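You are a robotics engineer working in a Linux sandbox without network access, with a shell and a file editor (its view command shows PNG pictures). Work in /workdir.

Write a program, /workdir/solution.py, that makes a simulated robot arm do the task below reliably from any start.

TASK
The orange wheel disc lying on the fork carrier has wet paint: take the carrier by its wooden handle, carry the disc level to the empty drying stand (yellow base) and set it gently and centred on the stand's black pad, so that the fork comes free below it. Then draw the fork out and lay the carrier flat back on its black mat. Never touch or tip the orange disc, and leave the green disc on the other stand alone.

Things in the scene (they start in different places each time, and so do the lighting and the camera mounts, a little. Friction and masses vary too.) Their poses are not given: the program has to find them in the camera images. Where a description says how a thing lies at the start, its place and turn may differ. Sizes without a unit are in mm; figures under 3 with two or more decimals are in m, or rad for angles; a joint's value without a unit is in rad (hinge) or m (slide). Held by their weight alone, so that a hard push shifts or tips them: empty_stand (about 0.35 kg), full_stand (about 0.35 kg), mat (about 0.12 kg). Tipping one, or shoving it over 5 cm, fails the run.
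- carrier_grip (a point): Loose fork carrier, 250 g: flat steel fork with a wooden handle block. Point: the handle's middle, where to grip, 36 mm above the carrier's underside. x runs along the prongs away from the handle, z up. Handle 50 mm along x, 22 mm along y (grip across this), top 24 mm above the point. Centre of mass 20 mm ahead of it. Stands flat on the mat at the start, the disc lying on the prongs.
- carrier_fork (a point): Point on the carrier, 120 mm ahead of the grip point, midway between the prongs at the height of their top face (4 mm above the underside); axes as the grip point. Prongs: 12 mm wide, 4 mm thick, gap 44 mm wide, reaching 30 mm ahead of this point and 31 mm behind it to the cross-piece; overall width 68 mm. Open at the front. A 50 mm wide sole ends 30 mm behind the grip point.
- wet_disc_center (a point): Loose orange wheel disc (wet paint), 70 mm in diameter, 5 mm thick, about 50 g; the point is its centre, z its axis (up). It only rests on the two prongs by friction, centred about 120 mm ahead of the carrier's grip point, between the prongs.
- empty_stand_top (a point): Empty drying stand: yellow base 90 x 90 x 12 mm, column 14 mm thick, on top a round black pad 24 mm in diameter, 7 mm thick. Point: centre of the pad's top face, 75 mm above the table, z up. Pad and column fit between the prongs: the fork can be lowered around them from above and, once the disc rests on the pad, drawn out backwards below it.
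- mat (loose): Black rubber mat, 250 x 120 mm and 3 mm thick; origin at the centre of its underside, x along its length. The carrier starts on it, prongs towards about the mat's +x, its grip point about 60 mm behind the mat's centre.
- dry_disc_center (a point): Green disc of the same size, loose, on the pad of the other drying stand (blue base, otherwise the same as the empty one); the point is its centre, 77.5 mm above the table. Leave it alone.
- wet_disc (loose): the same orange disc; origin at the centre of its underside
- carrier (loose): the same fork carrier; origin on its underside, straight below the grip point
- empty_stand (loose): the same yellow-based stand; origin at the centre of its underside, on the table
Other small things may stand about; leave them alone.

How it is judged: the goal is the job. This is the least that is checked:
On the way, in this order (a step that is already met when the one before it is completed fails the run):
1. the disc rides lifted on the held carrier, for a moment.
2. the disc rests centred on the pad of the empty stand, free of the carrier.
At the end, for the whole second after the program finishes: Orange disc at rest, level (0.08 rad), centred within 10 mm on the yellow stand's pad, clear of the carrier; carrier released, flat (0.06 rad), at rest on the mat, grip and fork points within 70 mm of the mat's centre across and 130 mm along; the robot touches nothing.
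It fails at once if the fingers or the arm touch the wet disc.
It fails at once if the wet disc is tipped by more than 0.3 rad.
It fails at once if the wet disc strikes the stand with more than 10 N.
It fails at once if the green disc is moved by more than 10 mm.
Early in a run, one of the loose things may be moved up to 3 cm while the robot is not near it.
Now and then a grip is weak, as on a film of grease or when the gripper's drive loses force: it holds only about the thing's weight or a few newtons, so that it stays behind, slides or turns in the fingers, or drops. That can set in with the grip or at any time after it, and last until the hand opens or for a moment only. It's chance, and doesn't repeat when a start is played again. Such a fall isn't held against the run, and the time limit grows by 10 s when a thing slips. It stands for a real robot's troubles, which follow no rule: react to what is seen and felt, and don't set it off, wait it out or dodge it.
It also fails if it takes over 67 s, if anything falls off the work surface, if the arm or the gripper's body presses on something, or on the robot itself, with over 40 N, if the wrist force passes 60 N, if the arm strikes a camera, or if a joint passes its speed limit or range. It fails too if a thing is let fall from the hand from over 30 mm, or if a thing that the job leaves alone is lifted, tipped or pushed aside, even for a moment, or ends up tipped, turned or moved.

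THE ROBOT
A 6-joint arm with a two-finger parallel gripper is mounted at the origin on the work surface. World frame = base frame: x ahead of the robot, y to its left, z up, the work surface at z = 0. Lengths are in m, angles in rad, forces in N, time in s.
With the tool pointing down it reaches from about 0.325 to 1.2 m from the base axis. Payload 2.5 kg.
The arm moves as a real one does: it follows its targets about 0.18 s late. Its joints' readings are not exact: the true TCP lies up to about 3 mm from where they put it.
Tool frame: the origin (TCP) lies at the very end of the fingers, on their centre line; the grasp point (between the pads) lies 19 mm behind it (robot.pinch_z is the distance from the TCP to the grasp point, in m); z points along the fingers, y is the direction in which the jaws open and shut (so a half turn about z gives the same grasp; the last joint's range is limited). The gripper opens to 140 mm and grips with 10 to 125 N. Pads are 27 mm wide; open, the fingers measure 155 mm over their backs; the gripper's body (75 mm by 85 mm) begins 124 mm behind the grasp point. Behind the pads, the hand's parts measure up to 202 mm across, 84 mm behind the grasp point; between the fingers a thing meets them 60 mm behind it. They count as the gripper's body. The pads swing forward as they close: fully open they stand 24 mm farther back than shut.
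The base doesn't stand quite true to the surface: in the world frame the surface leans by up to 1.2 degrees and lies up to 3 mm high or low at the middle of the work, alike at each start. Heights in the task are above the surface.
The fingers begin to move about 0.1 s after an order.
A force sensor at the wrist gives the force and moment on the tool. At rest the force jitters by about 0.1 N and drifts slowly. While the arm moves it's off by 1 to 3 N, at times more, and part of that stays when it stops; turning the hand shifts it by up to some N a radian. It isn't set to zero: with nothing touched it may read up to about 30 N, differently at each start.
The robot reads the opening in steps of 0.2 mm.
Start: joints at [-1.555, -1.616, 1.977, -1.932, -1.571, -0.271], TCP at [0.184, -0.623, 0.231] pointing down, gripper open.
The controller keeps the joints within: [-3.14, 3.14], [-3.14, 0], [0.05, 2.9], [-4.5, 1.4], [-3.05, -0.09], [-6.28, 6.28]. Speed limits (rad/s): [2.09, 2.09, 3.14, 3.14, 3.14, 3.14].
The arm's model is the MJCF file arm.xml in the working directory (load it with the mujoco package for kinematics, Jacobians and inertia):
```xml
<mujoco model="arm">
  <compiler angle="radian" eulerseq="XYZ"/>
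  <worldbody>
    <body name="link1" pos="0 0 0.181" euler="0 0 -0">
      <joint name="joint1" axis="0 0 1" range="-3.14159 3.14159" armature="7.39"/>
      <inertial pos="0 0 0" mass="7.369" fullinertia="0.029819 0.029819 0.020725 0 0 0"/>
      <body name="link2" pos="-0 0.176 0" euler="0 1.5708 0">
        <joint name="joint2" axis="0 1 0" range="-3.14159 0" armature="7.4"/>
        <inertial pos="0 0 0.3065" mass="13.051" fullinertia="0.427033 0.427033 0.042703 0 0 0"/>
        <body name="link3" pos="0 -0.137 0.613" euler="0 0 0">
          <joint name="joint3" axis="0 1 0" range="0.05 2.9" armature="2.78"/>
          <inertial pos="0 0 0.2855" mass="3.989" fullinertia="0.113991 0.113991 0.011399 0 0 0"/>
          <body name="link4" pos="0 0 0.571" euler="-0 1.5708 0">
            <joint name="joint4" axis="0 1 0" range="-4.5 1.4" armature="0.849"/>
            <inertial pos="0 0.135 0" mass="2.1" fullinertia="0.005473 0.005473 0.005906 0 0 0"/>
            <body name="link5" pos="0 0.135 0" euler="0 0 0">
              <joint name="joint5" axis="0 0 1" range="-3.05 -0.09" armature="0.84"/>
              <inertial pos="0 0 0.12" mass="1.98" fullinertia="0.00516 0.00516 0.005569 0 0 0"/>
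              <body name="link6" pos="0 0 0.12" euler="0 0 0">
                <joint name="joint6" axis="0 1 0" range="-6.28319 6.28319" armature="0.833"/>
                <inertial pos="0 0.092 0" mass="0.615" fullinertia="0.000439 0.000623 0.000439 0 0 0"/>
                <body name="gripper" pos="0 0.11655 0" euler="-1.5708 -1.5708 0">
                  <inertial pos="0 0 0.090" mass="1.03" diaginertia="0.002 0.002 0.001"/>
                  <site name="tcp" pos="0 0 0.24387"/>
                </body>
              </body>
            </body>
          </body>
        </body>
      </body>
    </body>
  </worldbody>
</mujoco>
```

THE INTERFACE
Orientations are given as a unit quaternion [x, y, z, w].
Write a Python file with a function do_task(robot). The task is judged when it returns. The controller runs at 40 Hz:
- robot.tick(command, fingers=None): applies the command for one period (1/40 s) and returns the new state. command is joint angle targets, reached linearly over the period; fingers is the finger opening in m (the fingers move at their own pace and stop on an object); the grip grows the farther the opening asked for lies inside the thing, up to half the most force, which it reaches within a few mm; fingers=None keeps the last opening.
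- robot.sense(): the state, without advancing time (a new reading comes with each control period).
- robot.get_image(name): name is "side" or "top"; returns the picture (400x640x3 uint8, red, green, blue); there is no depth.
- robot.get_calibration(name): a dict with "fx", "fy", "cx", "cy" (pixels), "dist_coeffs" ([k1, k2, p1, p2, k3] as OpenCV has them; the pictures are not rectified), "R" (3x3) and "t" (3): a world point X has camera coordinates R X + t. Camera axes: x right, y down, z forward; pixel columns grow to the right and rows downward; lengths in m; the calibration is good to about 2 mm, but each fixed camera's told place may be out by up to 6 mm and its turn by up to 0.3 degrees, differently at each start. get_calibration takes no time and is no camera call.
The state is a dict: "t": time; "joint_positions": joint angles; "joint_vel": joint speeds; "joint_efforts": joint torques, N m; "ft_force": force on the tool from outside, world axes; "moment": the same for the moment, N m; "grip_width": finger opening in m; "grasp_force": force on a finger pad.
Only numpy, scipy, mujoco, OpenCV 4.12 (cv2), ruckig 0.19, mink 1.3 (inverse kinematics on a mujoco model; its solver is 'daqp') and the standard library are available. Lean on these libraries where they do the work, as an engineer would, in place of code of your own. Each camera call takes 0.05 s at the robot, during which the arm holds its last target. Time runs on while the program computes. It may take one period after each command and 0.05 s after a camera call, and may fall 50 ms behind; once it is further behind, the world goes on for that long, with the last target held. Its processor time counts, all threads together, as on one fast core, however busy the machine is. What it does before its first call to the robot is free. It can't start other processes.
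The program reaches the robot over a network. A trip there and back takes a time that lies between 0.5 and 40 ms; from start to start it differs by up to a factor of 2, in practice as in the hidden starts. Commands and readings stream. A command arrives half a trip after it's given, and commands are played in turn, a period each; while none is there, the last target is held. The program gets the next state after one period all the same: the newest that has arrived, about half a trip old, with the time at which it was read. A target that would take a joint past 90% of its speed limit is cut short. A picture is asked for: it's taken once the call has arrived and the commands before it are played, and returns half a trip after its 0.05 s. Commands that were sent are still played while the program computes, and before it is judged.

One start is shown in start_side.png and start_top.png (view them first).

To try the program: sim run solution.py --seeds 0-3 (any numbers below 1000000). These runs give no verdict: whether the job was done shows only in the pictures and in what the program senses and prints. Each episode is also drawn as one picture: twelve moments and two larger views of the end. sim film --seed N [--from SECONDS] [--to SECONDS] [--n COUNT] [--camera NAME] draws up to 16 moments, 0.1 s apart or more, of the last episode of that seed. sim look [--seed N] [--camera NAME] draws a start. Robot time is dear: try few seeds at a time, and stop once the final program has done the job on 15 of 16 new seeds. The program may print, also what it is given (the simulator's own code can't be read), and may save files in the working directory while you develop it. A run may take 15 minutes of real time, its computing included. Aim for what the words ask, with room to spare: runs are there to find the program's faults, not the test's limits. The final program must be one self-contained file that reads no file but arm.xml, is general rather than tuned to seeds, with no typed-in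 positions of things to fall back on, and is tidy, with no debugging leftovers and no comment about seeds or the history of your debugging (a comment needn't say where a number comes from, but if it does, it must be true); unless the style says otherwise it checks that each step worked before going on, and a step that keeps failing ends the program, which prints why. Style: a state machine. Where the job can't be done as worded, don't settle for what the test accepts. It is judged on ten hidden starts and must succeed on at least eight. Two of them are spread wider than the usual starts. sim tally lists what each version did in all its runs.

View /workdir/start_side.png

View /workdir/start_top.png

```bash
cd /workdir; ls -la; cat arm.xml; sim --help; nproc; python -V
```

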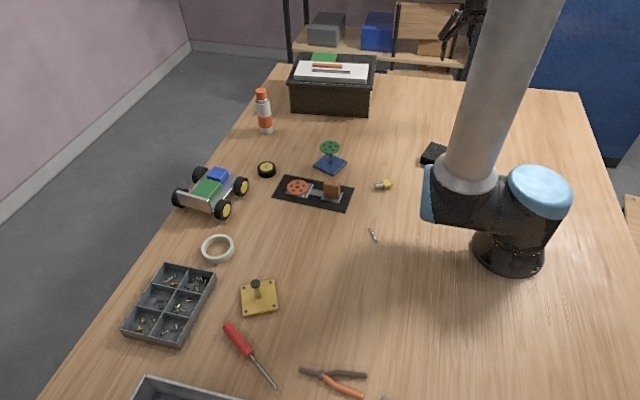

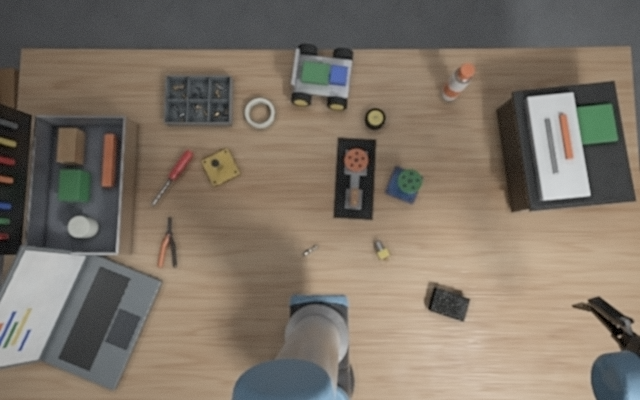

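```text
total 676
drwxr-xr-x  3 agent agent   4096 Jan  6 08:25 .
drwxr-xr-x 23 root  root    4096 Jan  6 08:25 ..
-rw-r--r--  1 agent agent   1916 Jan  1  1970 arm.xml
drwxr-xr-x  2 agent agent   4096 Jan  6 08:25 pics
-rw-r--r--  1 agent agent 337013 Jan  1  1970 start_side.png
-rw-r--r--  1 agent agent 332923 Jan  1  1970 start_top.png
<mujoco model="arm">
  <compiler angle="radian" eulerseq="XYZ"/>
  <worldbody>
    <body name="link1" pos="0 0 0.181" euler="0 0 -0">
      <joint name="joint1" axis="0 0 1" range="-3.14159 3.14159" armature="7.39"/>
      <inertial pos="0 0 0" mass="7.369" fullinertia="0.029819 0.029819 0.020725 0 0 0"/>
      <body name="link2" pos="-0 0.176 0" euler="0 1.5708 0">
        <joint name="joint2" axis="0 1 0" range="-3.14159 0" armature="7.4"/>
        <inertial pos="0 0 0.3065" mass="13.051" fullinertia="0.427033 0.427033 0.042703 0 0 0"/>
        <body name="link3" pos="0 -0.137 0.613" euler="0 0 0">
          <joint name="joint3" axis="0 1 0" range="0.05 2.9" armature="2.78"/>
          <inertial pos="0 0 0.2855" mass="3.989" fullinertia="0.113991 0.113991 0.011399 0 0 0"/>
          <body name="link4" pos="0 0 0.571" euler="-0 1.5708 0">
            <joint name="joint4" axis="0 1 0" range="-4.5 1.4" armature="0.849"/>
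            <inertial pos="0 0.135 0" mass="2.1" fullinertia="0.005473 0.005473 0.005906 0 0 0"/>
            <body name="link5" pos="0 0.135 0" euler="0 0 0">
              <joint name="joint5" axis="0 0 1" range="-3.05 -0.09" armature="0.84"/>
              <inertial pos="0 0 0.12" mass="1.98" fullinertia="0.00516 0.00516 0.005569 0 0 0"/>
              <body name="link6" pos="0 0 0.12" euler="0 0 0">
                <joint name="joint6" axis="0 1 0" range="-6.28319 6.28319" armature="0.833"/>
                <inertial pos="0 0.092 0" mass="0.615" fullinertia="0.000439 0.000623 0.000439 0 0 0"/>
                <body name="gripper" pos="0 0.11655 0" euler="-1.5708 -1.5708 0">
                  <inertial pos="0 0 0.090" mass="1.03" diaginertia="0.002 0.002 0.001"/>
                  <site name="tcp" pos="0 0 0.24387"/>
                </body>
              </body>
            </body>
          </body>
        </body>
      </body>
    </body>
  </worldbody>
</mujoco>usage: sim [-h] {run,look,film,tally} ...

positional arguments:
  {run,look,film,tally}

options:
  -h, --help            show this help message and exit
4
Python 3.13.15
```

```bash
cd /workdir; for c in run look film tally; do sim $c --help; done; ls pics; for s in 1 2 3 4 5 6; do sim look --seed $s; done; ls pics
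```

```text
usage: sim run [-h] [--seeds SEEDS] [--film] program

positional arguments:
  program

options:
  -h, --help     show this help message and exit
  --seeds SEEDS
  --film
usage: sim look [-h] [--seed SEED] [--camera CAMERA]

options:
  -h, --help       show this help message and exit
  --seed SEED
  --camera CAMERA
usage: sim film [-h] [--seed SEED] [--from START] [--to STOP] [--n N]
                [--camera CAMERA]

options:
  -h, --help       show this help message and exit
  --seed SEED
  --from START
  --to STOP
  --n N
  --camera CAMERA
usage: sim tally [-h] [program]

positional arguments:
  program

options:
  -h, --help  show this help message and exit
picture: /workdir/pics/look_1.png
picture: /workdir/pics/look_2.png
picture: /workdir/pics/look_3.png
picture: /workdir/pics/look_4.png
picture: /workdir/pics/look_5.png
picture: /workdir/pics/look_6.png
look_1.png
look_2.png
look_3.png
look_4.png
look_5.png
look_6.png
```

View /workdir/pics/look_1.png

View /workdir/pics/look_2.png

```bash
cd /workdir; python -c "
import cv2
for i in range(1,7): print(cv2.imread(f'pics/look_{i}.png').shape)"
```

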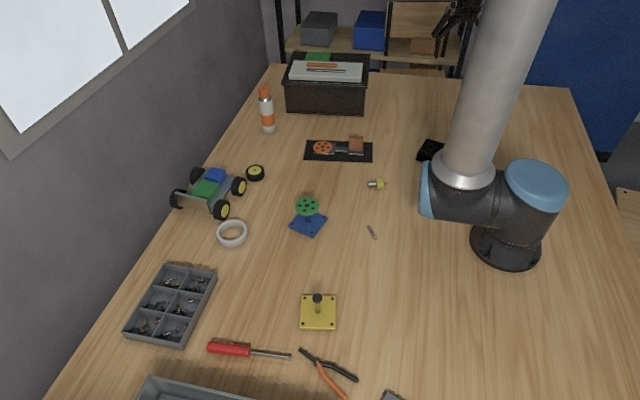

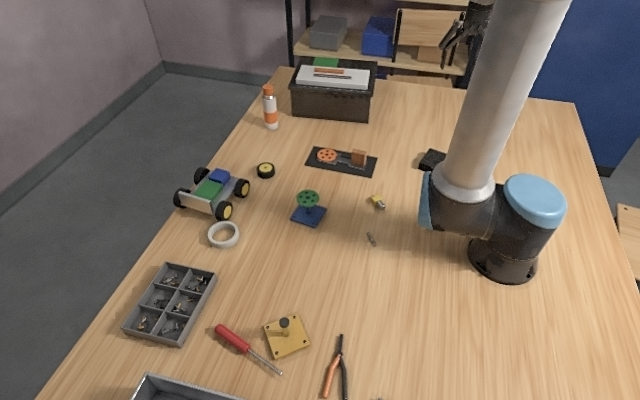

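```text
(400, 640, 3)
(400, 640, 3)
(400, 640, 3)
(400, 640, 3)
(400, 640, 3)
(400, 640, 3)
```

```bash
cd /workdir; mkdir -p looks; for s in $(seq 0 23); do for c in side top; do p=$(sim look --seed $s --camera $c | awk '{print $2}'); cp $p looks/${c}_$s.png; done; done; python -c "
import cv2,numpy as np
for k in range(2):
  ims=[cv2.imread(f'looks/top_{i}.png')[20:320,100:560] for i in range(12*k,12*k+12)]
  cv2.imwrite(f'm{k}.png',np.vstack([np.hstack(ims[i*4:i*4+4]) for i in range(3)]))
"; sim tally
```

View /workdir/m0.png

View /workdir/m1.png

```text
no runs yet
```

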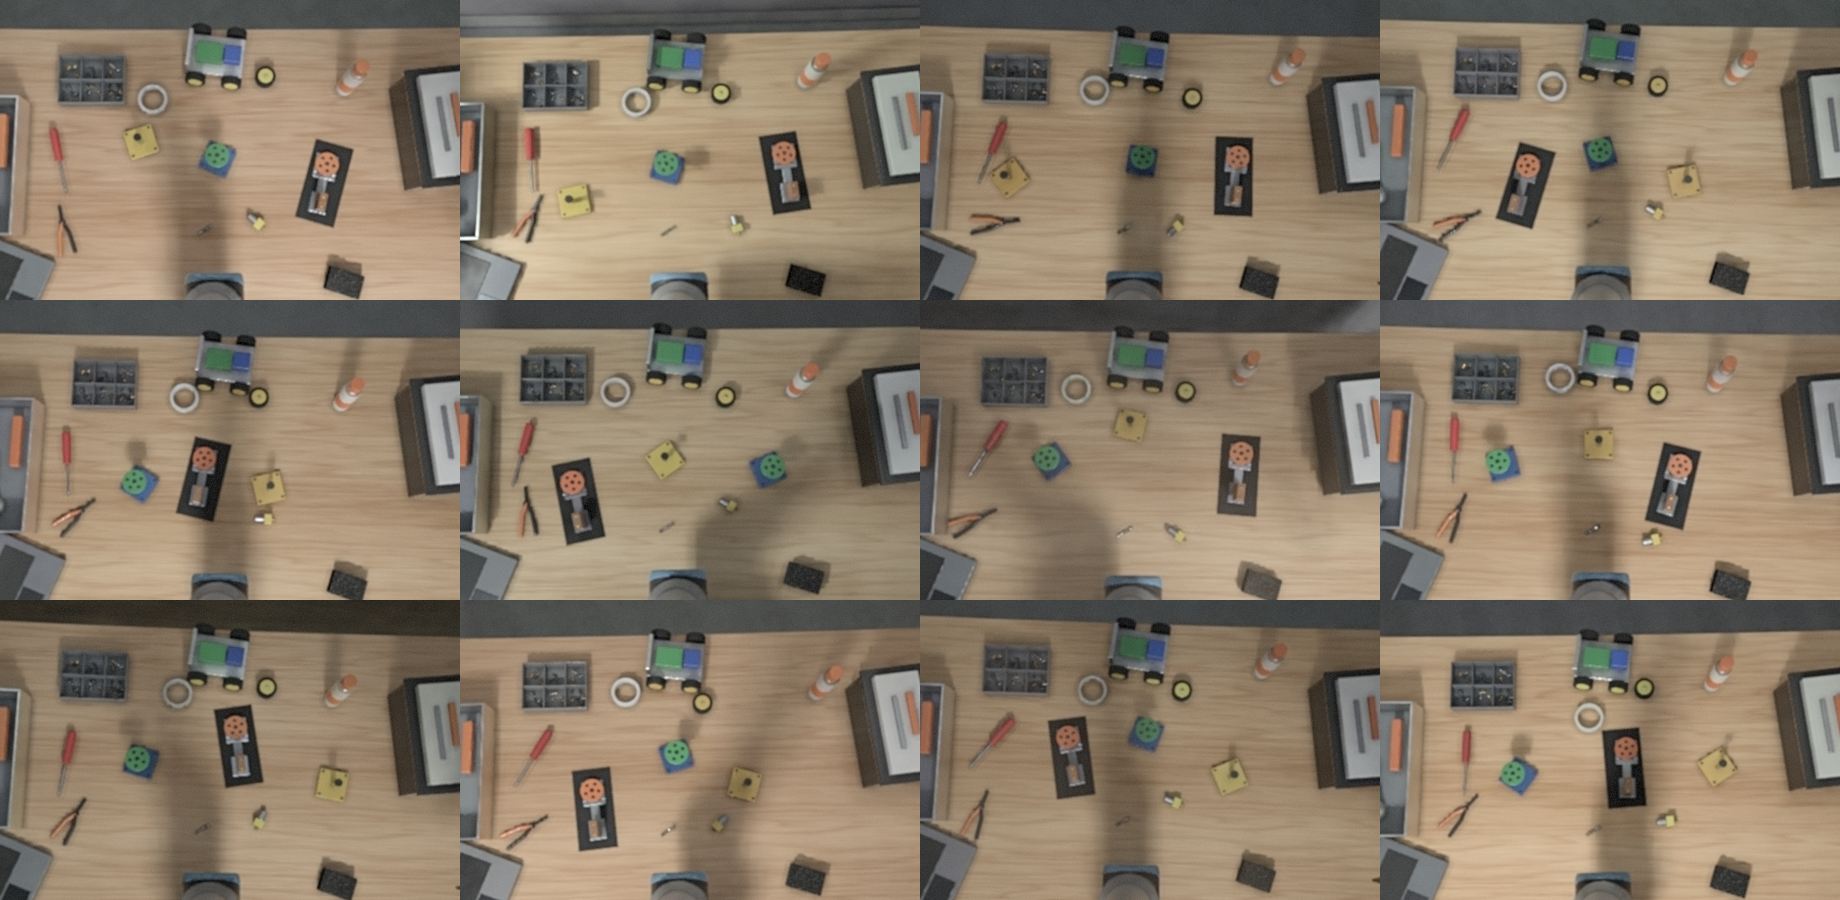

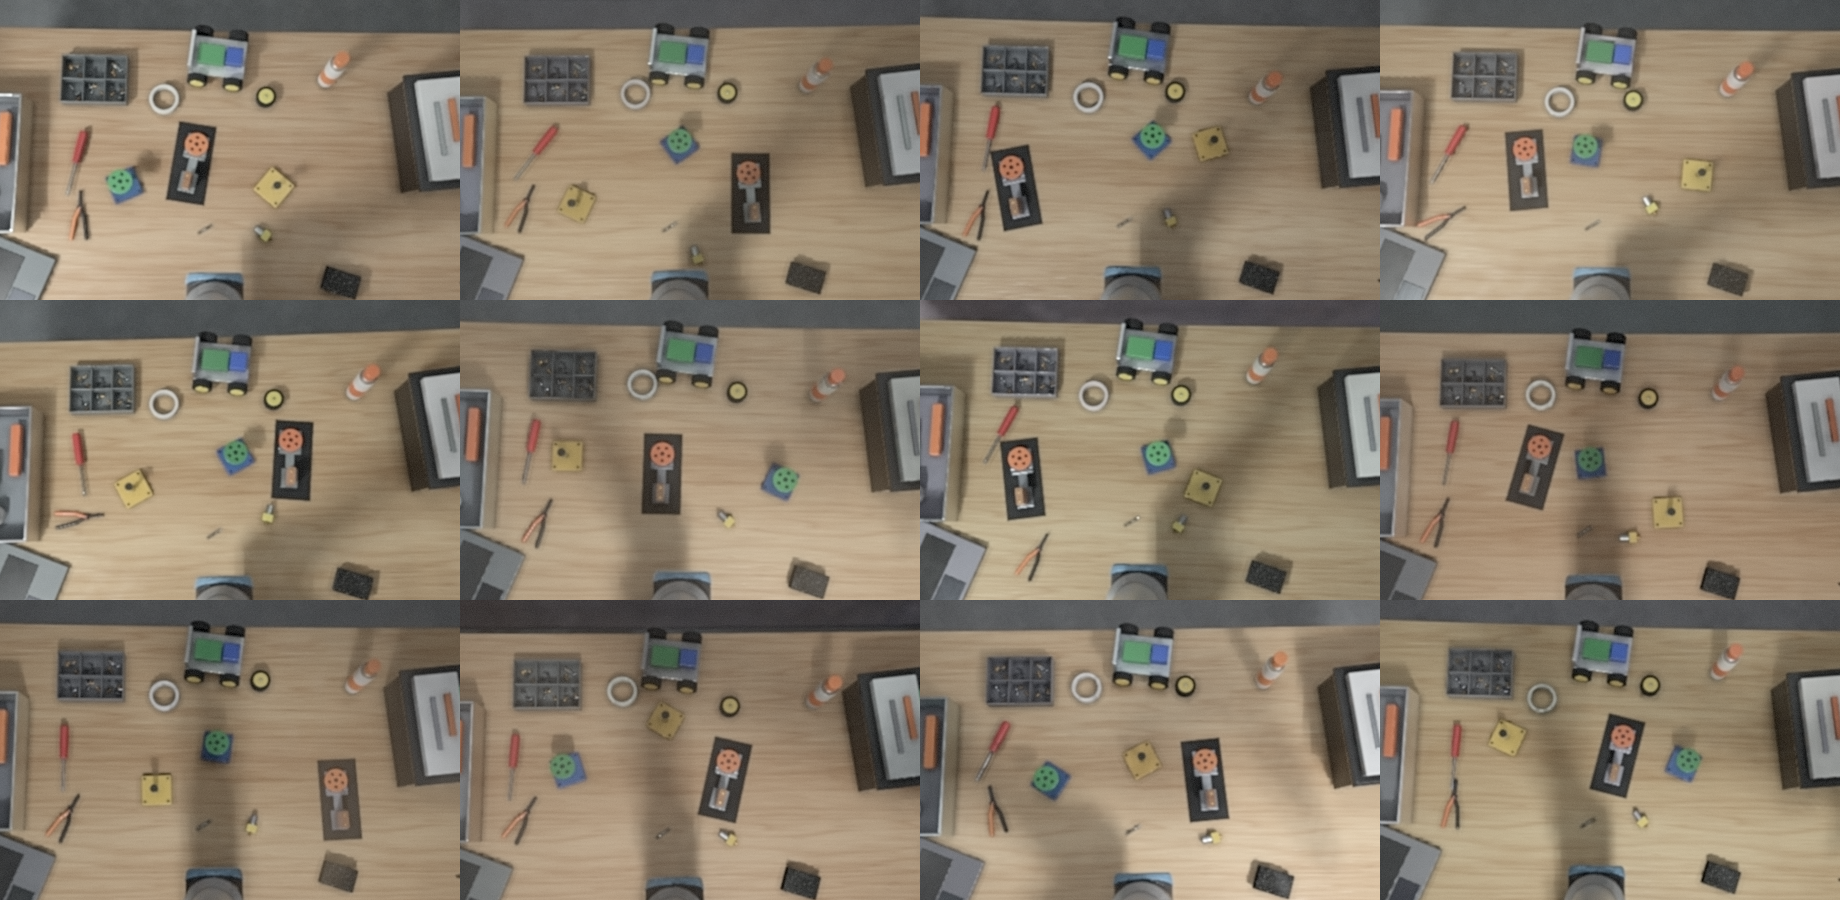

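```bash
cd /workdir; mkdir -p data; cat > probe.py <<'E'
import numpy as np, pickle, os, time
def do_task(robot):
    s=robot.sense()
    d={'s':s,'pinch':robot.pinch_z}
    for c in('top','side'):
        d[c]=[robot.get_image(c) for _ in range(2)]
        d['cal_'+c]=robot.get_calibration(c)
    n=len([f for f in os.listdir('data') if f.startswith('p')])
    pickle.dump(d,open(f'data/p{n}_{os.getpid()}.pkl','wb'))
    print(n,os.getpid(),s,robot.pinch_z,d['cal_top'],d['cal_side'],[a for a in dir(robot) if a[0]!='_'])
E
time sim run probe.py --seeds 0-1; ls data pics
```

```text
seed 0: ran (1.57 s)
  peaks (forces smoothed over 0.04 s; joint_speed as a share of its limit): {'wrist_N': 0.03, 'joint_speed': 0.0}
  printed:
    1 3449 {'t': 0.0, 'joint_positions': array([-1.55500221, -1.61630104,  1.9774042 , -1.93189929, -1.57080003,
           -0.27100612]), 'joint_vel': array([ 0.00119043, -0.00064139, -0.00175245, -0.00094592, -0.00139813,
           -0.00013781]), 'joint_efforts': array([ 1.30176055e-02, -3.95539580e+01, -4.48177955e+01, -4.27908567e+00,
            2.04652670e-02,  2.67230234e-03]), 'ft_force': array([  4.32559702,   8.12928768, -13.60478639]), 'moment': array([ 0.27337323, -0.01686164,  0.07734547]), 'grasp_force': 0.0, 'grip_width': 0.14007999999999998} 0.0188 {'fx': 431.52471015555653, 'fy': 431.52471015555653, 'cx': 318.0790263843062, 'cy': 197.80948484783275, 'dist_coeffs': array([0.03322796, 0.        , 0.        , 0.        , 0.        ]), 'R': array([[-0.00737003, -0.99992972, -0.00928658],
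           [-0.99334661,  0.00838821, -0.11485706],
           [ 0.11492689,  0.00837829, -0.99333862]]), 't': array([-5.22404313e-04,  5.29492477e-01,  1.25732220e+00])} {'fx': 392.6930966339252, 'fy': 392.6930966339252, 'cx': 323.9053299597167, 'cy': 201.8990407819621, 'dist_coeffs': array([0.03277321, 0.        , 0.        , 0.        , 0.        ]), 'R': array([[-0.96790375, -0.25042105,  0.02125139],
           [-0.19425089,  0.69177895, -0.69549153],
           [ 0.15946445, -0.67729696, -0.71821996]]), 't': array([0.50533252, 0.15558194, 1.1098777 ])} ['MotionError', 'get_calibration', 'get_image', 'pinch_z', 'sense', 'tick']
seed 1: ran (1.57 s)
  peaks (forces smoothed over 0.04 s; joint_speed as a share of its limit): {'wrist_N': 0.03, 'joint_speed': 0.0}
  printed:
    0 3450 {'t': 0.0, 'joint_positions': array([-1.55499944, -1.6162985 ,  1.97740034, -1.93190204, -1.57079924,
           -0.2709988 ]), 'joint_vel': array([-0.0002144 ,  0.00034891, -0.00145282, -0.00018498,  0.00251107,
            0.00163476]), 'joint_efforts': array([ 1.43703837e-02, -3.95621383e+01, -4.48147080e+01, -4.27815925e+00,
            2.73587232e-02,  5.98623876e-03]), 'ft_force': array([ 1.1596101 , -7.88144013, -3.51172758]), 'moment': array([ 0.02205621, -0.00301767,  0.02139358]), 'grasp_force': 0.0, 'grip_width': 0.14007999999999998} 0.0188 {'fx': 431.52471015555653, 'fy': 431.52471015555653, 'cx': 318.0790263843062, 'cy': 197.80948484783275, 'dist_coeffs': array([0.03322796, 0.        , 0.        , 0.        , 0.        ]), 'R': array([[-0.02011197, -0.99969171, -0.01456003],
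           [-0.99217473,  0.02175142, -0.12294789],
           [ 0.12322669,  0.01197337, -0.99230631]]), 't': array([0.0215484 , 0.52508524, 1.2760475 ])} {'fx': 392.6930966339252, 'fy': 392.6930966339252, 'cx': 323.9053299597167, 'cy': 201.8990407819621, 'dist_coeffs': array([0.03277321, 0.        , 0.        , 0.        , 0.        ]), 'R': array([[-0.97622223, -0.2166267 , -0.00793917],
           [-0.15125217,  0.70693516, -0.69091639],
           [ 0.15528342, -0.67328713, -0.72289108]]), 't': array([0.51115172, 0.12509962, 1.13252189])} ['MotionError', 'get_calibration', 'get_image', 'pinch_z', 'sense', 'tick']
2 run
data:
p0_3450.pkl
p1_3449.pkl

pics:
look_1.png
look_10.png
look_11.png
look_12.png
look_13.png
look_14.png
look_15.png
look_16.png
look_17.png
look_18.png
look_19.png
look_2.png
look_20.png
look_21.png
look_22.png
look_23.png
look_24.png
look_25.png
look_26.png
look_27.png
look_28.png
look_29.png
look_3.png
look_30.png
look_31.png
look_32.png
look_33.png
look_34.png
look_35.png
look_36.png
look_37.png
look_38.png
look_39.png
look_4.png
look_40.png
look_41.png
look_42.png
look_43.png
look_44.png
look_45.png
look_46.png
look_47.png
look_48.png
look_49.png
look_5.png
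look_50.png
look_51.png
look_52.png
look_53.png
look_54.png
look_6.png
look_7.png
look_8.png
look_9.png

real	0m9.474s
user	0m0.049s
sys	0m0.019s
```

```bash
cd /workdir; rm data/*; cat > probe.py <<'E'
import numpy as np, pickle, os, time
def do_task(robot):
    d={}
    for c in('top','side'):
        d[c]=[robot.get_image(c) for _ in range(2)]
        d['cal_'+c]=robot.get_calibration(c)
    pickle.dump(d,open(f'data/p_{os.getpid()}.pkl','wb'))
    print('PID',os.getpid())
E
sim run probe.py --seeds 0-23 > probe.log; python - <<'E'
import re,os
t=open('probe.log').read()
for s,p in re.findall(r'seed (\d+):.*?PID (\d+)',t,re.S): os.rename(f'data/p_{p}.pkl',f'data/s{s}.pkl')
E
ls data; tail -5 probe.log; sim tally
python - <<'E'
import pickle,cv2,numpy as np
def proj(cal,X):
    return cv2.projectPoints(np.array(X,float).reshape(-1,3),cv2.Rodrigues(cal['R'])[0],cal['t'],np.array([[cal['fx'],0,cal['cx']],[0,cal['fy'],cal['cy']],[0,0,1]]),cal['dist_coeffs'])[0].reshape(-1,2)
d=pickle.load(open('data/s0.pkl','rb'))
for c in('top','side'):
    cal=d['cal_'+c]; print(-cal['R'].T@cal['t'])
t=d['top'][0][130:260,200:480,::-1]; s=d['side'][0][120:340,190:420,::-1]
cv2.imwrite('z1.png',cv2.resize(t,None,fx=6,fy=6,interpolation=cv2.INTER_CUBIC))
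cv2.imwrite('z2.png',cv2.resize(s,None,fx=5,fy=5,interpolation=cv2.INTER_CUBIC))
print(np.std(d['top'][0].astype(float)-d['top'][1]),np.std(d['side'][0].astype(float)-d['side'][1]))
E
```

View /workdir/z1.png

View /workdir/z2.png

```text
s0.pkl
s1.pkl
s10.pkl
s11.pkl
s12.pkl
s13.pkl
s14.pkl
s15.pkl
s16.pkl
s17.pkl
s18.pkl
s19.pkl
s2.pkl
s20.pkl
s21.pkl
s22.pkl
s23.pkl
s3.pkl
s4.pkl
s5.pkl
s6.pkl
s7.pkl
s8.pkl
s9.pkl
seed 23: ran (1.57 s)
  peaks (forces smoothed over 0.04 s; joint_speed as a share of its limit): {'wrist_N': 0.03, 'joint_speed': 0.0}
  printed:
    PID 7265
24 run
version 1, probe.py: 2 runs, on seeds 0-1; peak wrist force 0 N, highest fall 0 mm, largest shift of a thing to be left alone 0 mm
version 2, probe.py: 24 runs, on seeds 0-23; peak wrist force 0 N, highest fall 0 mm, largest shift of a thing to be left alone 0 mm
The program as it stands hasn't run.
[ 0.38146558 -0.01549807  1.3097578 ]
[0.34234913 0.77063439 0.89460322]
2.576573383964137 2.2569771086261015
```

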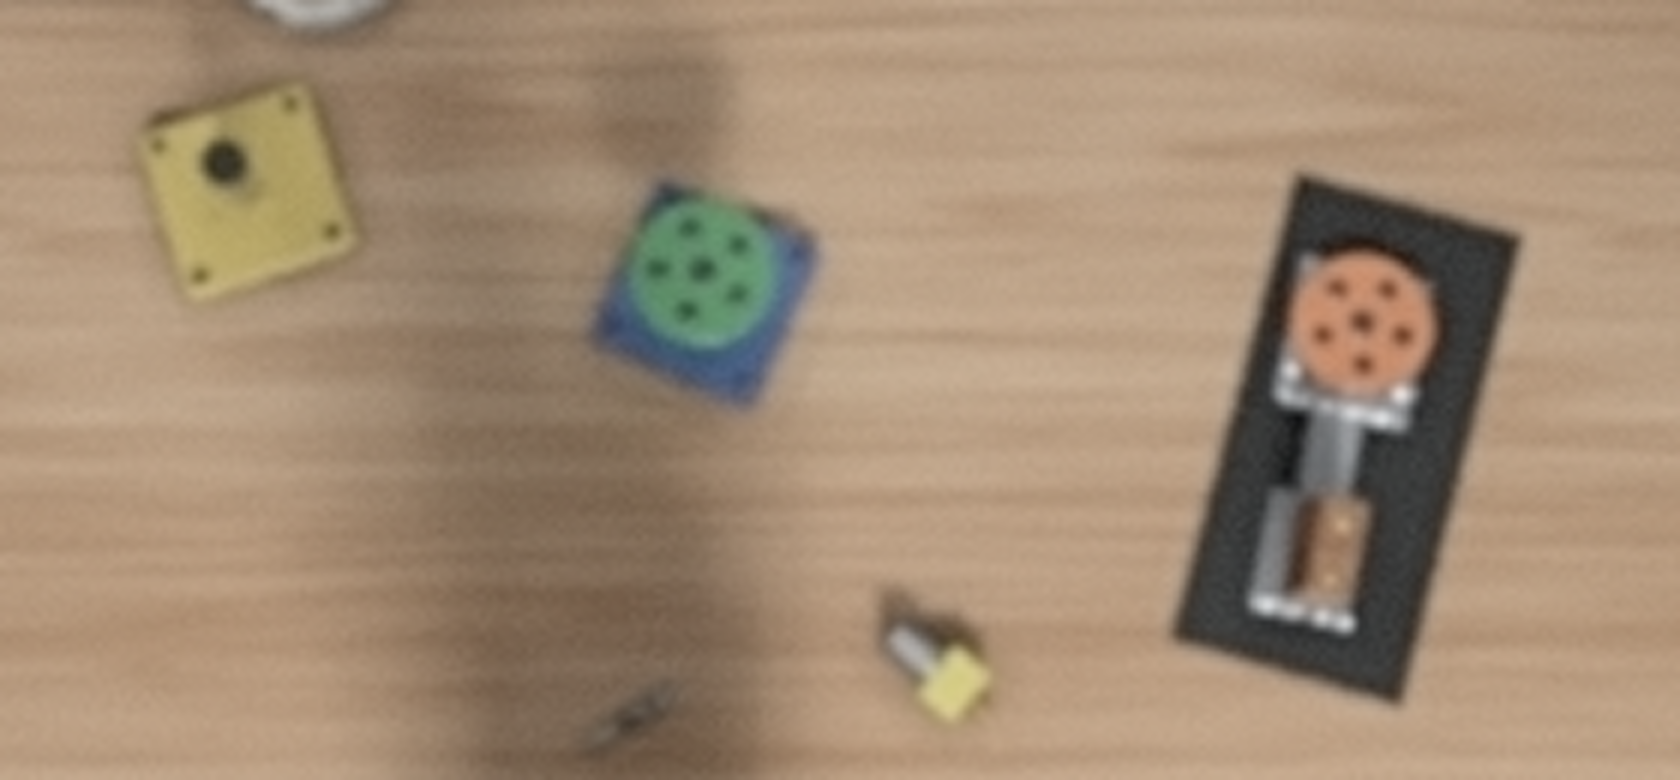

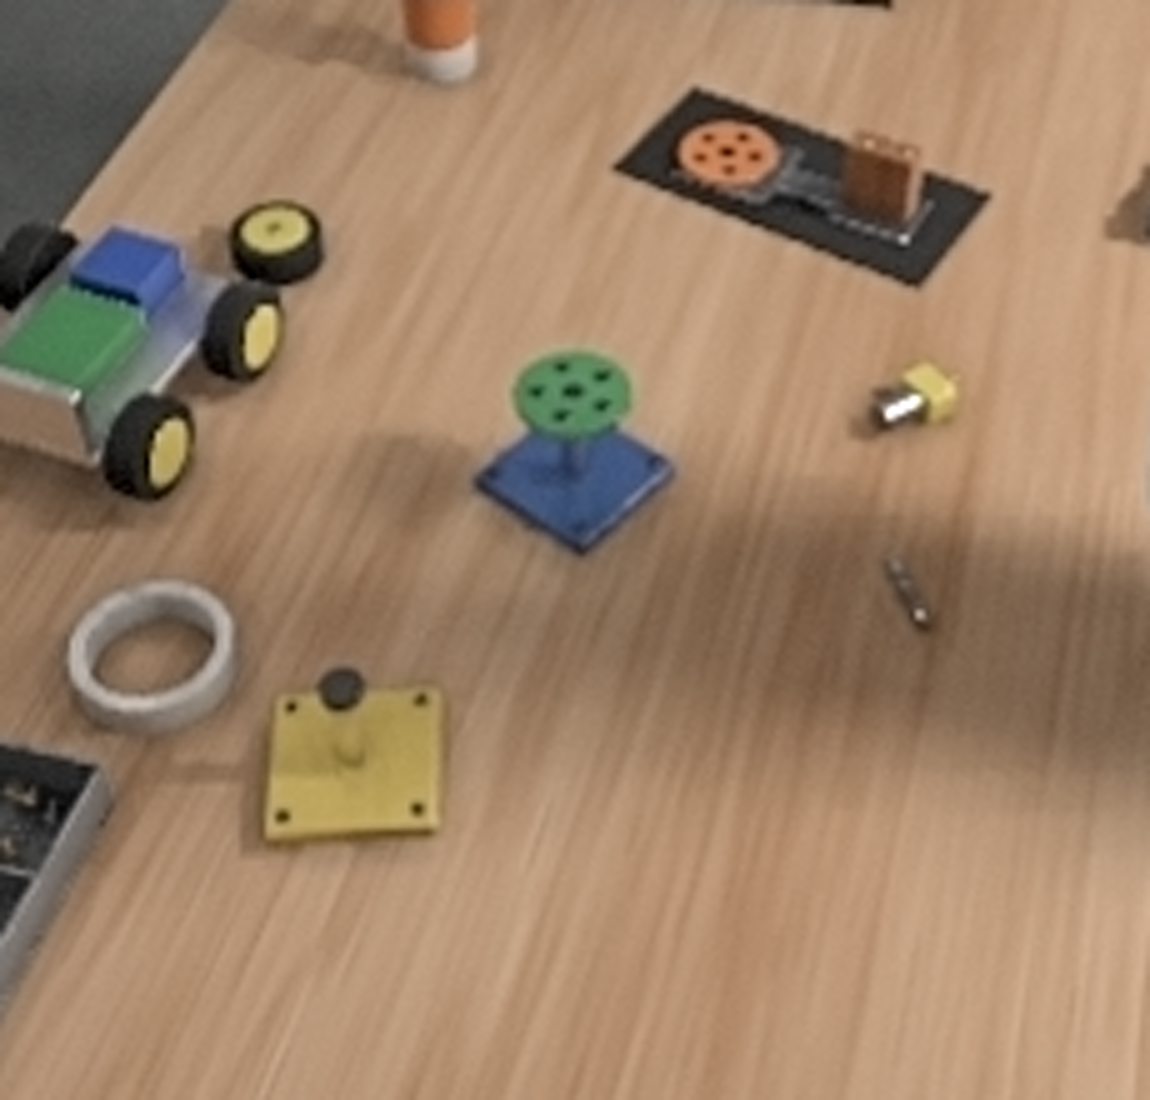

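```bash
cd /workdir; cat > dev0.py <<'E'
import pickle,cv2,numpy as np
def proj(cal,X):
    X=np.asarray(X,float); P=X@cal['R'].T+cal['t']; u=P[...,:2]/P[...,2:]; r2=(u*u).sum(-1,keepdims=True)
    return u*(1+cal['dist_coeffs'][0]*r2)*cal['fx']+[cal['cx'],cal['cy']]
xs=np.arange(0.9,0.25,-0.003); ys=np.arange(0.55,-0.55,-0.003)
def rect(d,c,z):
    X=np.stack(np.broadcast_arrays(xs[:,None],ys[None],z),-1)
    uv=proj(d['cal_'+c],X).astype('f4')
    return cv2.remap(d[c][0],uv[...,0],uv[...,1],cv2.INTER_LINEAR)
rows=[]
for s in (0,1,6,13,19,20):
    d=pickle.load(open(f'data/s{s}.pkl','rb')); row=[]
    for c in('top','side'):
        im=rect(d,c,0.012); L=np.log(im.astype('f4')+8)
        med=np.median(L.reshape(-1,3),0); L=L-med
        rg=L[...,0]-L[...,1]; gb=L[...,1]-L[...,2]
        v=np.dstack([rg*200+128,gb*200+128,L.mean(-1)*0+128]).clip(0,255).astype('u1')
        row+=[im[...,::-1],v[...,::-1]]
    rows.append(np.hstack(row))
cv2.imwrite('z1.png',np.vstack(rows))
E
python dev0.py
```

View /workdir/z1.png

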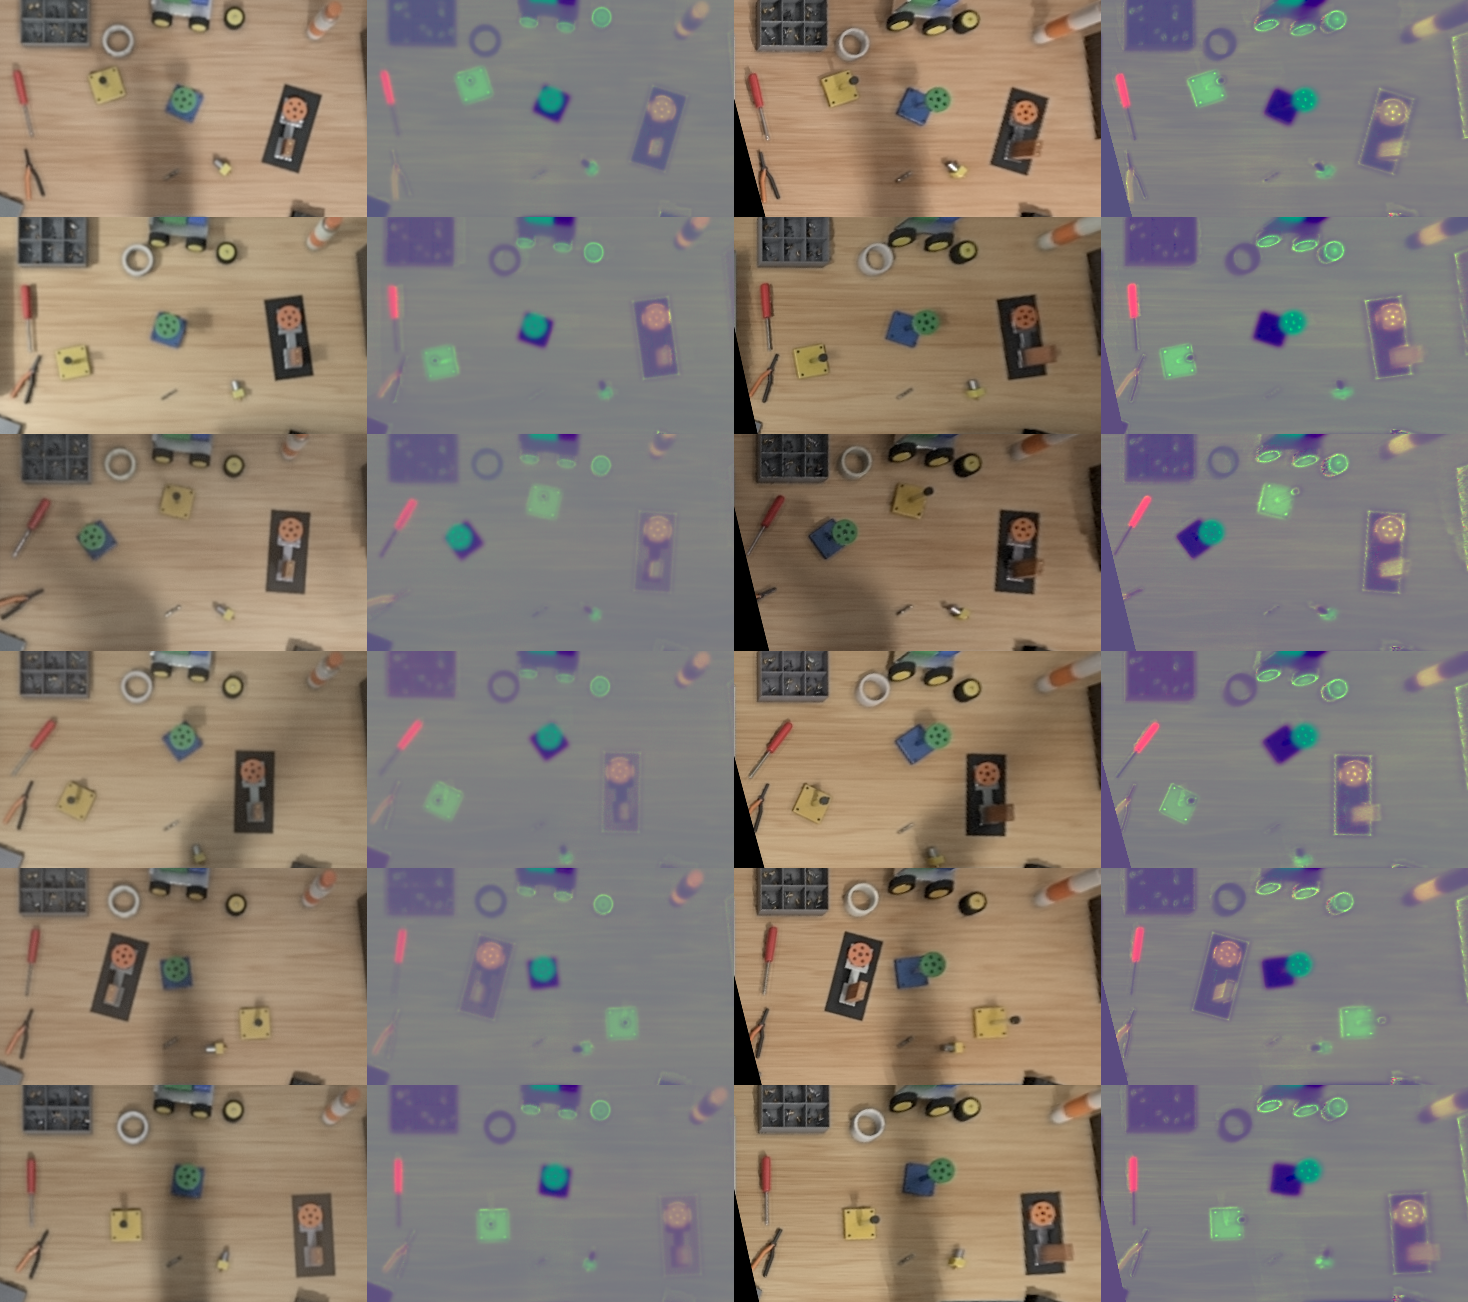

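```bash
cd /workdir; cat > vis.py <<'E'
import cv2
import numpy as np
from scipy.optimize import least_squares
from scipy.spatial.transform import Rotation
from scipy.special import expit
cv2.setNumThreads(1)

CELL = 0.004
XS = np.arange(0.15, 1.0, CELL); YS = np.arange(-0.62, 0.62, CELL)

def rot(yaw, pitch=0.0):
    c, s, cp, sp = np.cos(yaw), np.sin(yaw), np.cos(pitch), np.sin(pitch)
    return np.array([[c * cp, -s, c * sp], [s * cp, c, s * sp], [-sp, 0, cp]])

def rectangle(x0, x1, y0, y1, z):
    return np.array([[x0, y0, z], [x1, y0, z], [x1, y1, z], [x0, y1, z]], float)

def circle(radius, z, x=0.0, y=0.0, n=20):
    a = np.arange(n) * 2 * np.pi / n
    radius = radius / np.sqrt(np.sinc(2 / n))
    return np.c_[x + radius * np.cos(a), y + radius * np.sin(a), np.full(n, z)]

def prism(face, height):
    return np.vstack([face, face - [0, 0, height]])

class View:
    def __init__(self, image, cal):
        self.rgb = image.astype(np.float32)
        self.R, self.t = np.array(cal['R']), np.array(cal['t'])
        self.K = np.array([[cal['fx'], 0, cal['cx']], [0, cal['fy'], cal['cy']], [0, 0, 1]])
        self.dist = np.array(cal['dist_coeffs'], float)
        self.eye = -self.R.T @ self.t
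    def project(self, X):
        P = X @ self.R.T + self.t
        u = P[..., :2] / P[..., 2:]
        r2 = (u * u).sum(-1, keepdims=True)
        return u * (1 + self.dist[0] * r2) * self.K[[0, 1], [0, 1]] + self.K[:2, 2]
    def plan(self, z):
        X = np.stack(np.broadcast_arrays(XS[:, None], YS[None], z), -1)
        uv = self.project(X).astype(np.float32)
        L = np.log(cv2.remap(self.rgb, uv, None, cv2.INTER_LINEAR) + 8)
        L -= np.median(L[40:160:3, 50:-50:3].reshape(-1, 3), 0)
        return L[..., 0] - L[..., 1], L[..., 1] - L[..., 2], L.mean(-1)

def ramp(v, a, b): return np.clip((v - a) / (b - a), 0, 1)
def orange(rg, gb, l): return ramp(rg, 0.06, 0.18) * ramp(gb, -0.12, -0.02)
def yellow(rg, gb, l): return ramp(gb, 0.05, 0.18) * ramp(-rg, 0.02, 0.08) * ramp(rg, -0.45, -0.35)
def green(rg, gb, l): return ramp(-rg, 0.3, 0.45) * ramp(gb, -0.4, -0.25)
def black(rg, gb, l): return ramp(-l, 0.3, 0.6)

def kernel(face, yaw, rim=3):
    p = (face @ rot(yaw).T)[:, 1::-1] / CELL
    h = int(np.abs(p).max()) + rim + 2
    k = np.zeros((2 * h + 1,) * 2, np.uint8)
    cv2.fillConvexPoly(k, np.int32(np.round((p + h) * 16)), 1, shift=4)
    ring = cv2.dilate(k, cv2.getStructuringElement(cv2.MORPH_ELLIPSE, (2 * rim + 1,) * 2)) - k
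    return np.float32(k / k.sum() - ring / ring.sum())

def search(views, colour, face, yaws=(0,), near=None, radius=0.06):
    maps = [np.float32(colour(*v.plan(face[0, 2]))) for v in views]
    best = (-1,)
    for yaw in yaws:
        k = kernel(face, yaw)
        s = np.mean([cv2.filter2D(m, -1, k) for m in maps], 0)
        if near is not None:
            s[np.hypot(XS[:, None] - near[0], YS[None] - near[1]) > radius] = -1
        i, j = np.unravel_index(s.argmax(), s.shape)
        if s[i, j] > best[0]:
            s2=s.copy(); s2[max(i-15,0):i+15,max(j-15,0):j+15]=-1
            best = (s[i, j], XS[i], YS[j], yaw, s2.max())
    return best

def coverage(view, px, solid, blur):
    hull = cv2.convexHull(np.float32(view.project(solid)), returnPoints=False)[:, 0]
    p = view.project(solid[hull])
    e = np.roll(p, -1, 0) - p
    n = np.c_[e[:, 1], -e[:, 0]] / (np.linalg.norm(e, axis=1, keepdims=True) + 1e-12)
    d = (n @ px.T - (n * p).sum(1)[:, None]).max(0)
    return expit(-1.7 * d / blur)

MIX = np.array([[1, -1, 0], [0, 0.5, -0.5], [0.1, 0.15, 0.05]]).T

def fit(view, model, p0, scale, margin=3, blurs=(2.0, 0.9), mix=MIX, debug=False):
    p = np.array(p0, float)
    for blur in blurs:
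        mask = np.zeros(view.rgb.shape[:2], np.uint8)
        for layer in model(p):
            for solid in layer:
                cv2.fillConvexPoly(mask, cv2.convexHull(np.int32(np.round(view.project(solid)))), 1)
        m = int(margin + blur)
        mask = cv2.dilate(mask, cv2.getStructuringElement(cv2.MORPH_ELLIPSE, (2 * m + 1,) * 2))
        r, c = np.nonzero(mask)
        px = np.c_[c, r].astype(float)
        img = view.rgb if blur < 1.5 else cv2.GaussianBlur(view.rgb, (0, 0), np.sqrt(blur**2 - 0.8))
        seen = img[r, c] @ mix
        def residual(u):
            free, cols = np.ones(len(px)), []
            for layer in model(p + u * scale)[::-1]:
                a = np.minimum(sum(coverage(view, px, s, blur) for s in layer), 1)
                cols.append(a * free); free = free * (1 - a)
            A = np.array(cols + [free]).T
            col = np.linalg.solve(A.T @ A + 1e-3 * np.eye(A.shape[1]), A.T @ seen)
            residual.col = col
            return (seen - A @ col).ravel()
        def jac(u):
            r0 = residual(u)
            return np.array([(residual(u + 0.1 * d) - r0) / 0.1 for d in np.eye(len(u))]).T
        res = least_squares(residual, np.zeros(len(p)), jac, loss='soft_l1', f_scale=4, max_nfev=8, ftol=1e-3, x_scale=5.0)
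        p = p + res.x * scale
    q = 1 - np.sum(res.fun**2) / np.sum((seen - seen.mean(0))**2)
    return p, q

def place(layers, pos, yaw, pitch=0.0):
    R = rot(yaw, pitch)
    return [[s @ R.T + pos for s in layer] for layer in layers]

DISC = [[prism(circle(0.035, 0.0), 0.005)]]
STAND = [[prism(rectangle(-.045, .045, -.045, .045, -0.063), 0.012)],
         [circle(0.004, -0.063, x, y, 8) for x in (-.034, .034) for y in (-.034, .034)],
         [prism(circle(0.007, -0.007, n=8), 0.056)], [prism(circle(0.012, 0, n=12), 0.007)]]
E
cat > dev1.py <<'E'
from vis import *
import pickle,time
out={}
for s in range(24):
    d=pickle.load(open(f'data/s{s}.pkl','rb'))
    V=[View(d[c][0],d['cal_'+c]) for c in('top','side')]
    t=time.process_time()
    o=search(V,orange,circle(.035,.012)); y=search(V,yellow,rectangle(-.045,.045,-.045,.045,.012),np.radians(np.arange(0,90,15)))
    g=search(V,green,circle(.035,.08)); m=search(V,black,rectangle(-.125,.125,-.06,.06,.003),np.radians(np.arange(-40,41,5)),o[1:3],0.11)
    t1=time.process_time()-t
    ds=[fit(v,lambda p:place(DISC,[*p,.012],0),o[1:3],0.001) for v in V]
    gs=[fit(v,lambda p:place(DISC,[*p,.08],0),g[1:3],0.001) for v in V]
    ss=[fit(v,lambda p:place(STAND,[*p[:2],.075],p[2]),y[1:4],np.array([.001,.001,.02])) for v in V]
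    np.set_printoptions(precision=3,suppress=True,linewidth=200)
    print(s,np.array(o),np.array(y),np.array(g),np.array(m),'%.2f %.2f'%(t1,time.process_time()-t-t1))
    print('     ',*[str(np.round((a[0][0]-a[1][0])[:3]*1000,1))+' q %.2f %.2f'%(a[0][1],a[1][1]) for a in(ds,gs,ss)])
    out[s]=dict(ds=ds,gs=gs,ss=ss,m=m)
pickle.dump(out,open('fit1.pkl','wb'))
E
OMP_NUM_THREADS=1 python dev1.py
```

```text
0 [ 0.526  0.57  -0.336  0.     0.366] [0.649 0.638 0.232 0.262 0.227] [0.75  0.586 0.    0.    0.479] [ 0.623  0.514 -0.32  -0.262  0.346] 1.18 0.52
      [ 8.4 -8.2] q 0.79 0.90 [ 8.6 -7.9] q 0.69 0.61 [ 8.8  1.8 -8.6] q 0.79 0.76
1 [ 0.683  0.606 -0.324  0.     0.309] [0.421 0.466 0.324 0.262 0.218] [0.813 0.562 0.044 0.    0.57 ] [ 0.635  0.542 -0.32   0.175  0.39 ] 0.94 0.31
      [-2.2 10. ] q 0.84 0.70 [-3.1  7.2] q 0.68 0.62 [-3.9 15.9  1.3] q 0.65 0.84
2 [ 0.601  0.614 -0.312  0.     0.39 ] [ 0.126  0.782 -0.18   0.     0.045] [ 0.717  0.586 -0.008  0.     0.546] [ 0.602  0.55  -0.296  0.     0.315] 0.91 0.43
      [-0.6 -7.3] q 0.80 0.66 [ -1.5 -10.7] q 0.70 0.55 [   0.2   -6.  -104.4] q 0.32 0.37
3 [0.752 0.55  0.24  0.    0.337] [ 0.072  0.786 -0.172  0.     0.019] [0.796 0.586 0.02  0.    0.52 ] [ 0.66   0.486  0.248 -0.262  0.386] 0.97 0.42
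      [-0.4  2. ] q 0.85 0.82 [-0.3 -2.9] q 0.73 0.62 [-6.8 -0.2 17.9] q 0.29 0.35
4 [0.725 0.602 0.064 0.    0.359] [ 0.168  0.798 -0.084  0.524  0.099] [0.789 0.51  0.26  0.    0.576] [ 0.593  0.534  0.06  -0.262  0.337] 0.92 0.47
      [-3.3 -2.5] q 0.81 0.86 [-1.6 -2.5] q 0.65 0.61 [  -5.1    1.9 -316.1] q 0.27 0.32
5 [0.79  0.518 0.32  0.    0.311] [0.33  0.578 0.04  0.524 0.08 ] [ 0.79   0.542 -0.272  0.     0.536] [0.618 0.458 0.304 0.175 0.366] 0.91 0.29
      [-0.3  4.7] q 0.87 0.81 [-2.8 -3.3] q 0.70 0.75 [-2.6  1.5 -9.1] q 0.79 0.77
6 [ 0.577  0.618 -0.324  0.     0.307] [ 0.167  0.79  -0.168  0.     0.05 ] [0.741 0.582 0.26  0.    0.542] [ 0.607  0.55  -0.312 -0.087  0.37 ] 0.90 0.41
      [ 0.3 -2.3] q 0.78 0.72 [-4.7 -4.3] q 0.75 0.61 [  -9.4   -3.5 -110.6] q 0.33 0.35
7 [ 0.604  0.578 -0.228  0.     0.3  ] [ 0.188  0.79  -0.168  0.     0.079] [0.794 0.558 0.312 0.    0.524] [ 0.602  0.514 -0.204 -0.175  0.356] 0.90 0.41
      [-2.5 -2.3] q 0.81 0.76 [-3.5 -3.4] q 0.64 0.66 [  -2.8   -7.4 -120.8] q 0.32 0.33
8 [ 0.6    0.694 -0.06   0.     0.271] [ 0.348  0.514 -0.364  1.309  0.208] [0.803 0.566 0.224 0.    0.494] [ 0.626  0.63  -0.072  0.175  0.309] 0.88 0.28
      [3.8 6.8] q 0.77 0.85 [3.3 5.7] q 0.70 0.73 [2.7 6.8 0.5] q 0.69 0.70
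9 [0.631 0.51  0.272 0.    0.418] [ 0.157  0.79  -0.06   0.     0.029] [0.639 0.602 0.008 0.    0.448] [0.567 0.45  0.268 0.087 0.363] 0.89 0.42
      [ 8.4 -2.2] q 0.84 0.81 [  7.5 -13.2] q 0.73 0.68 [ -10.6  -11.7 -715.8] q 0.15 0.25
10 [0.697 0.634 0.22  0.    0.392] [ 0.448  0.514 -0.28   0.524  0.21 ] [ 0.528  0.642 -0.028  0.     0.523] [0.537 0.566 0.204 0.175 0.319] 0.88 0.30
      [ 1.9 -4.7] q 0.84 0.83 [  1.1 -13.6] q 0.68 0.62 [ -0.  -10.  -11.3] q 0.74 0.72
11 [ 0.63   0.626 -0.072  0.     0.364] [ 0.225  0.81  -0.148  0.     0.11 ] [0.677 0.538 0.268 0.    0.579] [ 0.662  0.57  -0.064  0.087  0.368] 0.90 0.43
      [-13.4   3.9] q 0.83 0.79 [-12.4   1.5] q 0.65 0.62 [-30.2  -5.8 203.7] q 0.34 0.30
12 [0.695 0.638 0.06  0.    0.305] [ 0.242  0.774 -0.164  0.     0.105] [0.834 0.51  0.28  0.    0.518] [ 0.587  0.578  0.08  -0.175  0.342] 0.88 0.40
      [-1.6  2.2] q 0.83 0.82 [-0.7  1.7] q 0.67 0.69 [ -10.3   -3.7 -194.7] q 0.34 0.33
13 [ 0.554  0.538 -0.2    0.     0.356] [ 0.153  0.778 -0.164  0.     0.054] [0.791 0.622 0.004 0.    0.511] [ 0.686  0.474 -0.212  0.     0.395] 0.94 0.43
      [8.9 3.5] q 0.81 0.85 [8.2 0. ] q 0.70 0.63 [3.8 0.3 0.2] q 0.34 0.31
14 [0.73  0.538 0.384 0.    0.369] [ 0.114  0.794 -0.096  0.262  0.028] [ 0.824  0.626 -0.04   0.     0.509] [0.546 0.474 0.368 0.262 0.31 ] 0.89 0.43
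      [-5.6 11. ] q 0.85 0.80 [-5.   3.1] q 0.71 0.70 [-23.9 -15.4 -61. ] q 0.17 0.07
15 [0.779 0.606 0.252 0.    0.316] [ 0.313  0.782 -0.072  0.     0.089] [0.739 0.598 0.064 0.    0.52 ] [0.556 0.538 0.248 0.087 0.332] 0.91 0.35
      [3.7 4. ] q 0.85 0.84 [ 3.4 -3.1] q 0.72 0.67 [-18.8  -9.6 351.2] q 0.15 0.08
16 [ 0.596  0.658 -0.216  0.     0.383] [ 0.219  0.782 -0.18   0.     0.088] [ 0.765  0.606 -0.04   0.     0.567] [ 0.608  0.598 -0.216 -0.087  0.33 ] 0.89 0.43
      [-9.4  1.1] q 0.86 0.91 [-8.6 -0.1] q 0.64 0.61 [ -13.1   -3.4 -104.8] q 0.32 0.33
17 [0.677 0.594 0.076 0.    0.428] [ 0.119  0.778 -0.172  0.     0.037] [ 0.65   0.514 -0.284  0.     0.584] [0.561 0.534 0.072 0.    0.296] 0.96 0.43
      [-7.6 13.1] q 0.89 0.84 [-8.3 11.9] q 0.70 0.76 [ -15.    12.8 -290.7] q 0.33 0.34
18 [0.794 0.566 0.392 0.    0.382] [ 0.212  0.79  -0.084  0.262  0.067] [ 0.724  0.57  -0.032  0.     0.51 ] [0.602 0.498 0.38  0.175 0.363] 0.93 0.44
      [1.4 0.4] q 0.83 0.78 [ 1.5 -8.1] q 0.78 0.71 [-25.7  -1.2 929.6] q 0.14 0.12
19 [0.658 0.642 0.18  0.    0.35 ] [ 0.163  0.438 -0.216  0.     0.088] [0.798 0.586 0.02  0.    0.597] [ 0.603  0.578  0.188 -0.262  0.343] 0.96 0.27
      [-4.3  9.5] q 0.88 0.75 [-3.6  3.8] q 0.72 0.59 [-2.5  9.3 -3.4] q 0.77 0.70
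20 [ 0.547  0.514 -0.384  0.     0.291] [0.186 0.482 0.172 0.    0.138] [ 0.793  0.614 -0.008  0.     0.564] [ 0.511  0.454 -0.388  0.087  0.325] 0.88 0.26
      [-5.5 -2.8] q 0.84 0.88 [-5.5 -5. ] q 0.74 0.62 [-6.6  3.5 -4.4] q 0.73 0.71
21 [ 0.554  0.59  -0.156  0.     0.316] [ 0.103  0.746 -0.192  0.     0.03 ] [0.662 0.566 0.324 0.    0.477] [ 0.593  0.534 -0.152 -0.262  0.316] 0.88 0.41
      [13.5  1.3] q 0.78 0.88 [12.7  5.8] q 0.60 0.59 [   8.7    1.7 -362.4] q 0.33 0.35
22 [ 0.687  0.578 -0.184  0.     0.347] [ 0.078  0.814 -0.104  0.785  0.069] [0.773 0.518 0.276 0.    0.54 ] [ 0.578  0.522 -0.18   0.087  0.329] 0.87 0.41
      [ 1.  -0.5] q 0.77 0.70 [1.6 0.2] q 0.73 0.66 [ -35.   -20.6 -534.4] q 0.08 0.23
23 [ 0.633  0.646 -0.072  0.     0.389] [ 0.074  0.79  -0.168  0.     0.032] [ 0.712  0.558 -0.256  0.     0.503] [ 0.591  0.586 -0.056 -0.262  0.329] 0.93 0.41
      [ 2.6 -4.1] q 0.82 0.83 [-0.6 -9.1] q 0.59 0.66 [  -6.5  -10.  -166.7] q 0.31 0.31
```

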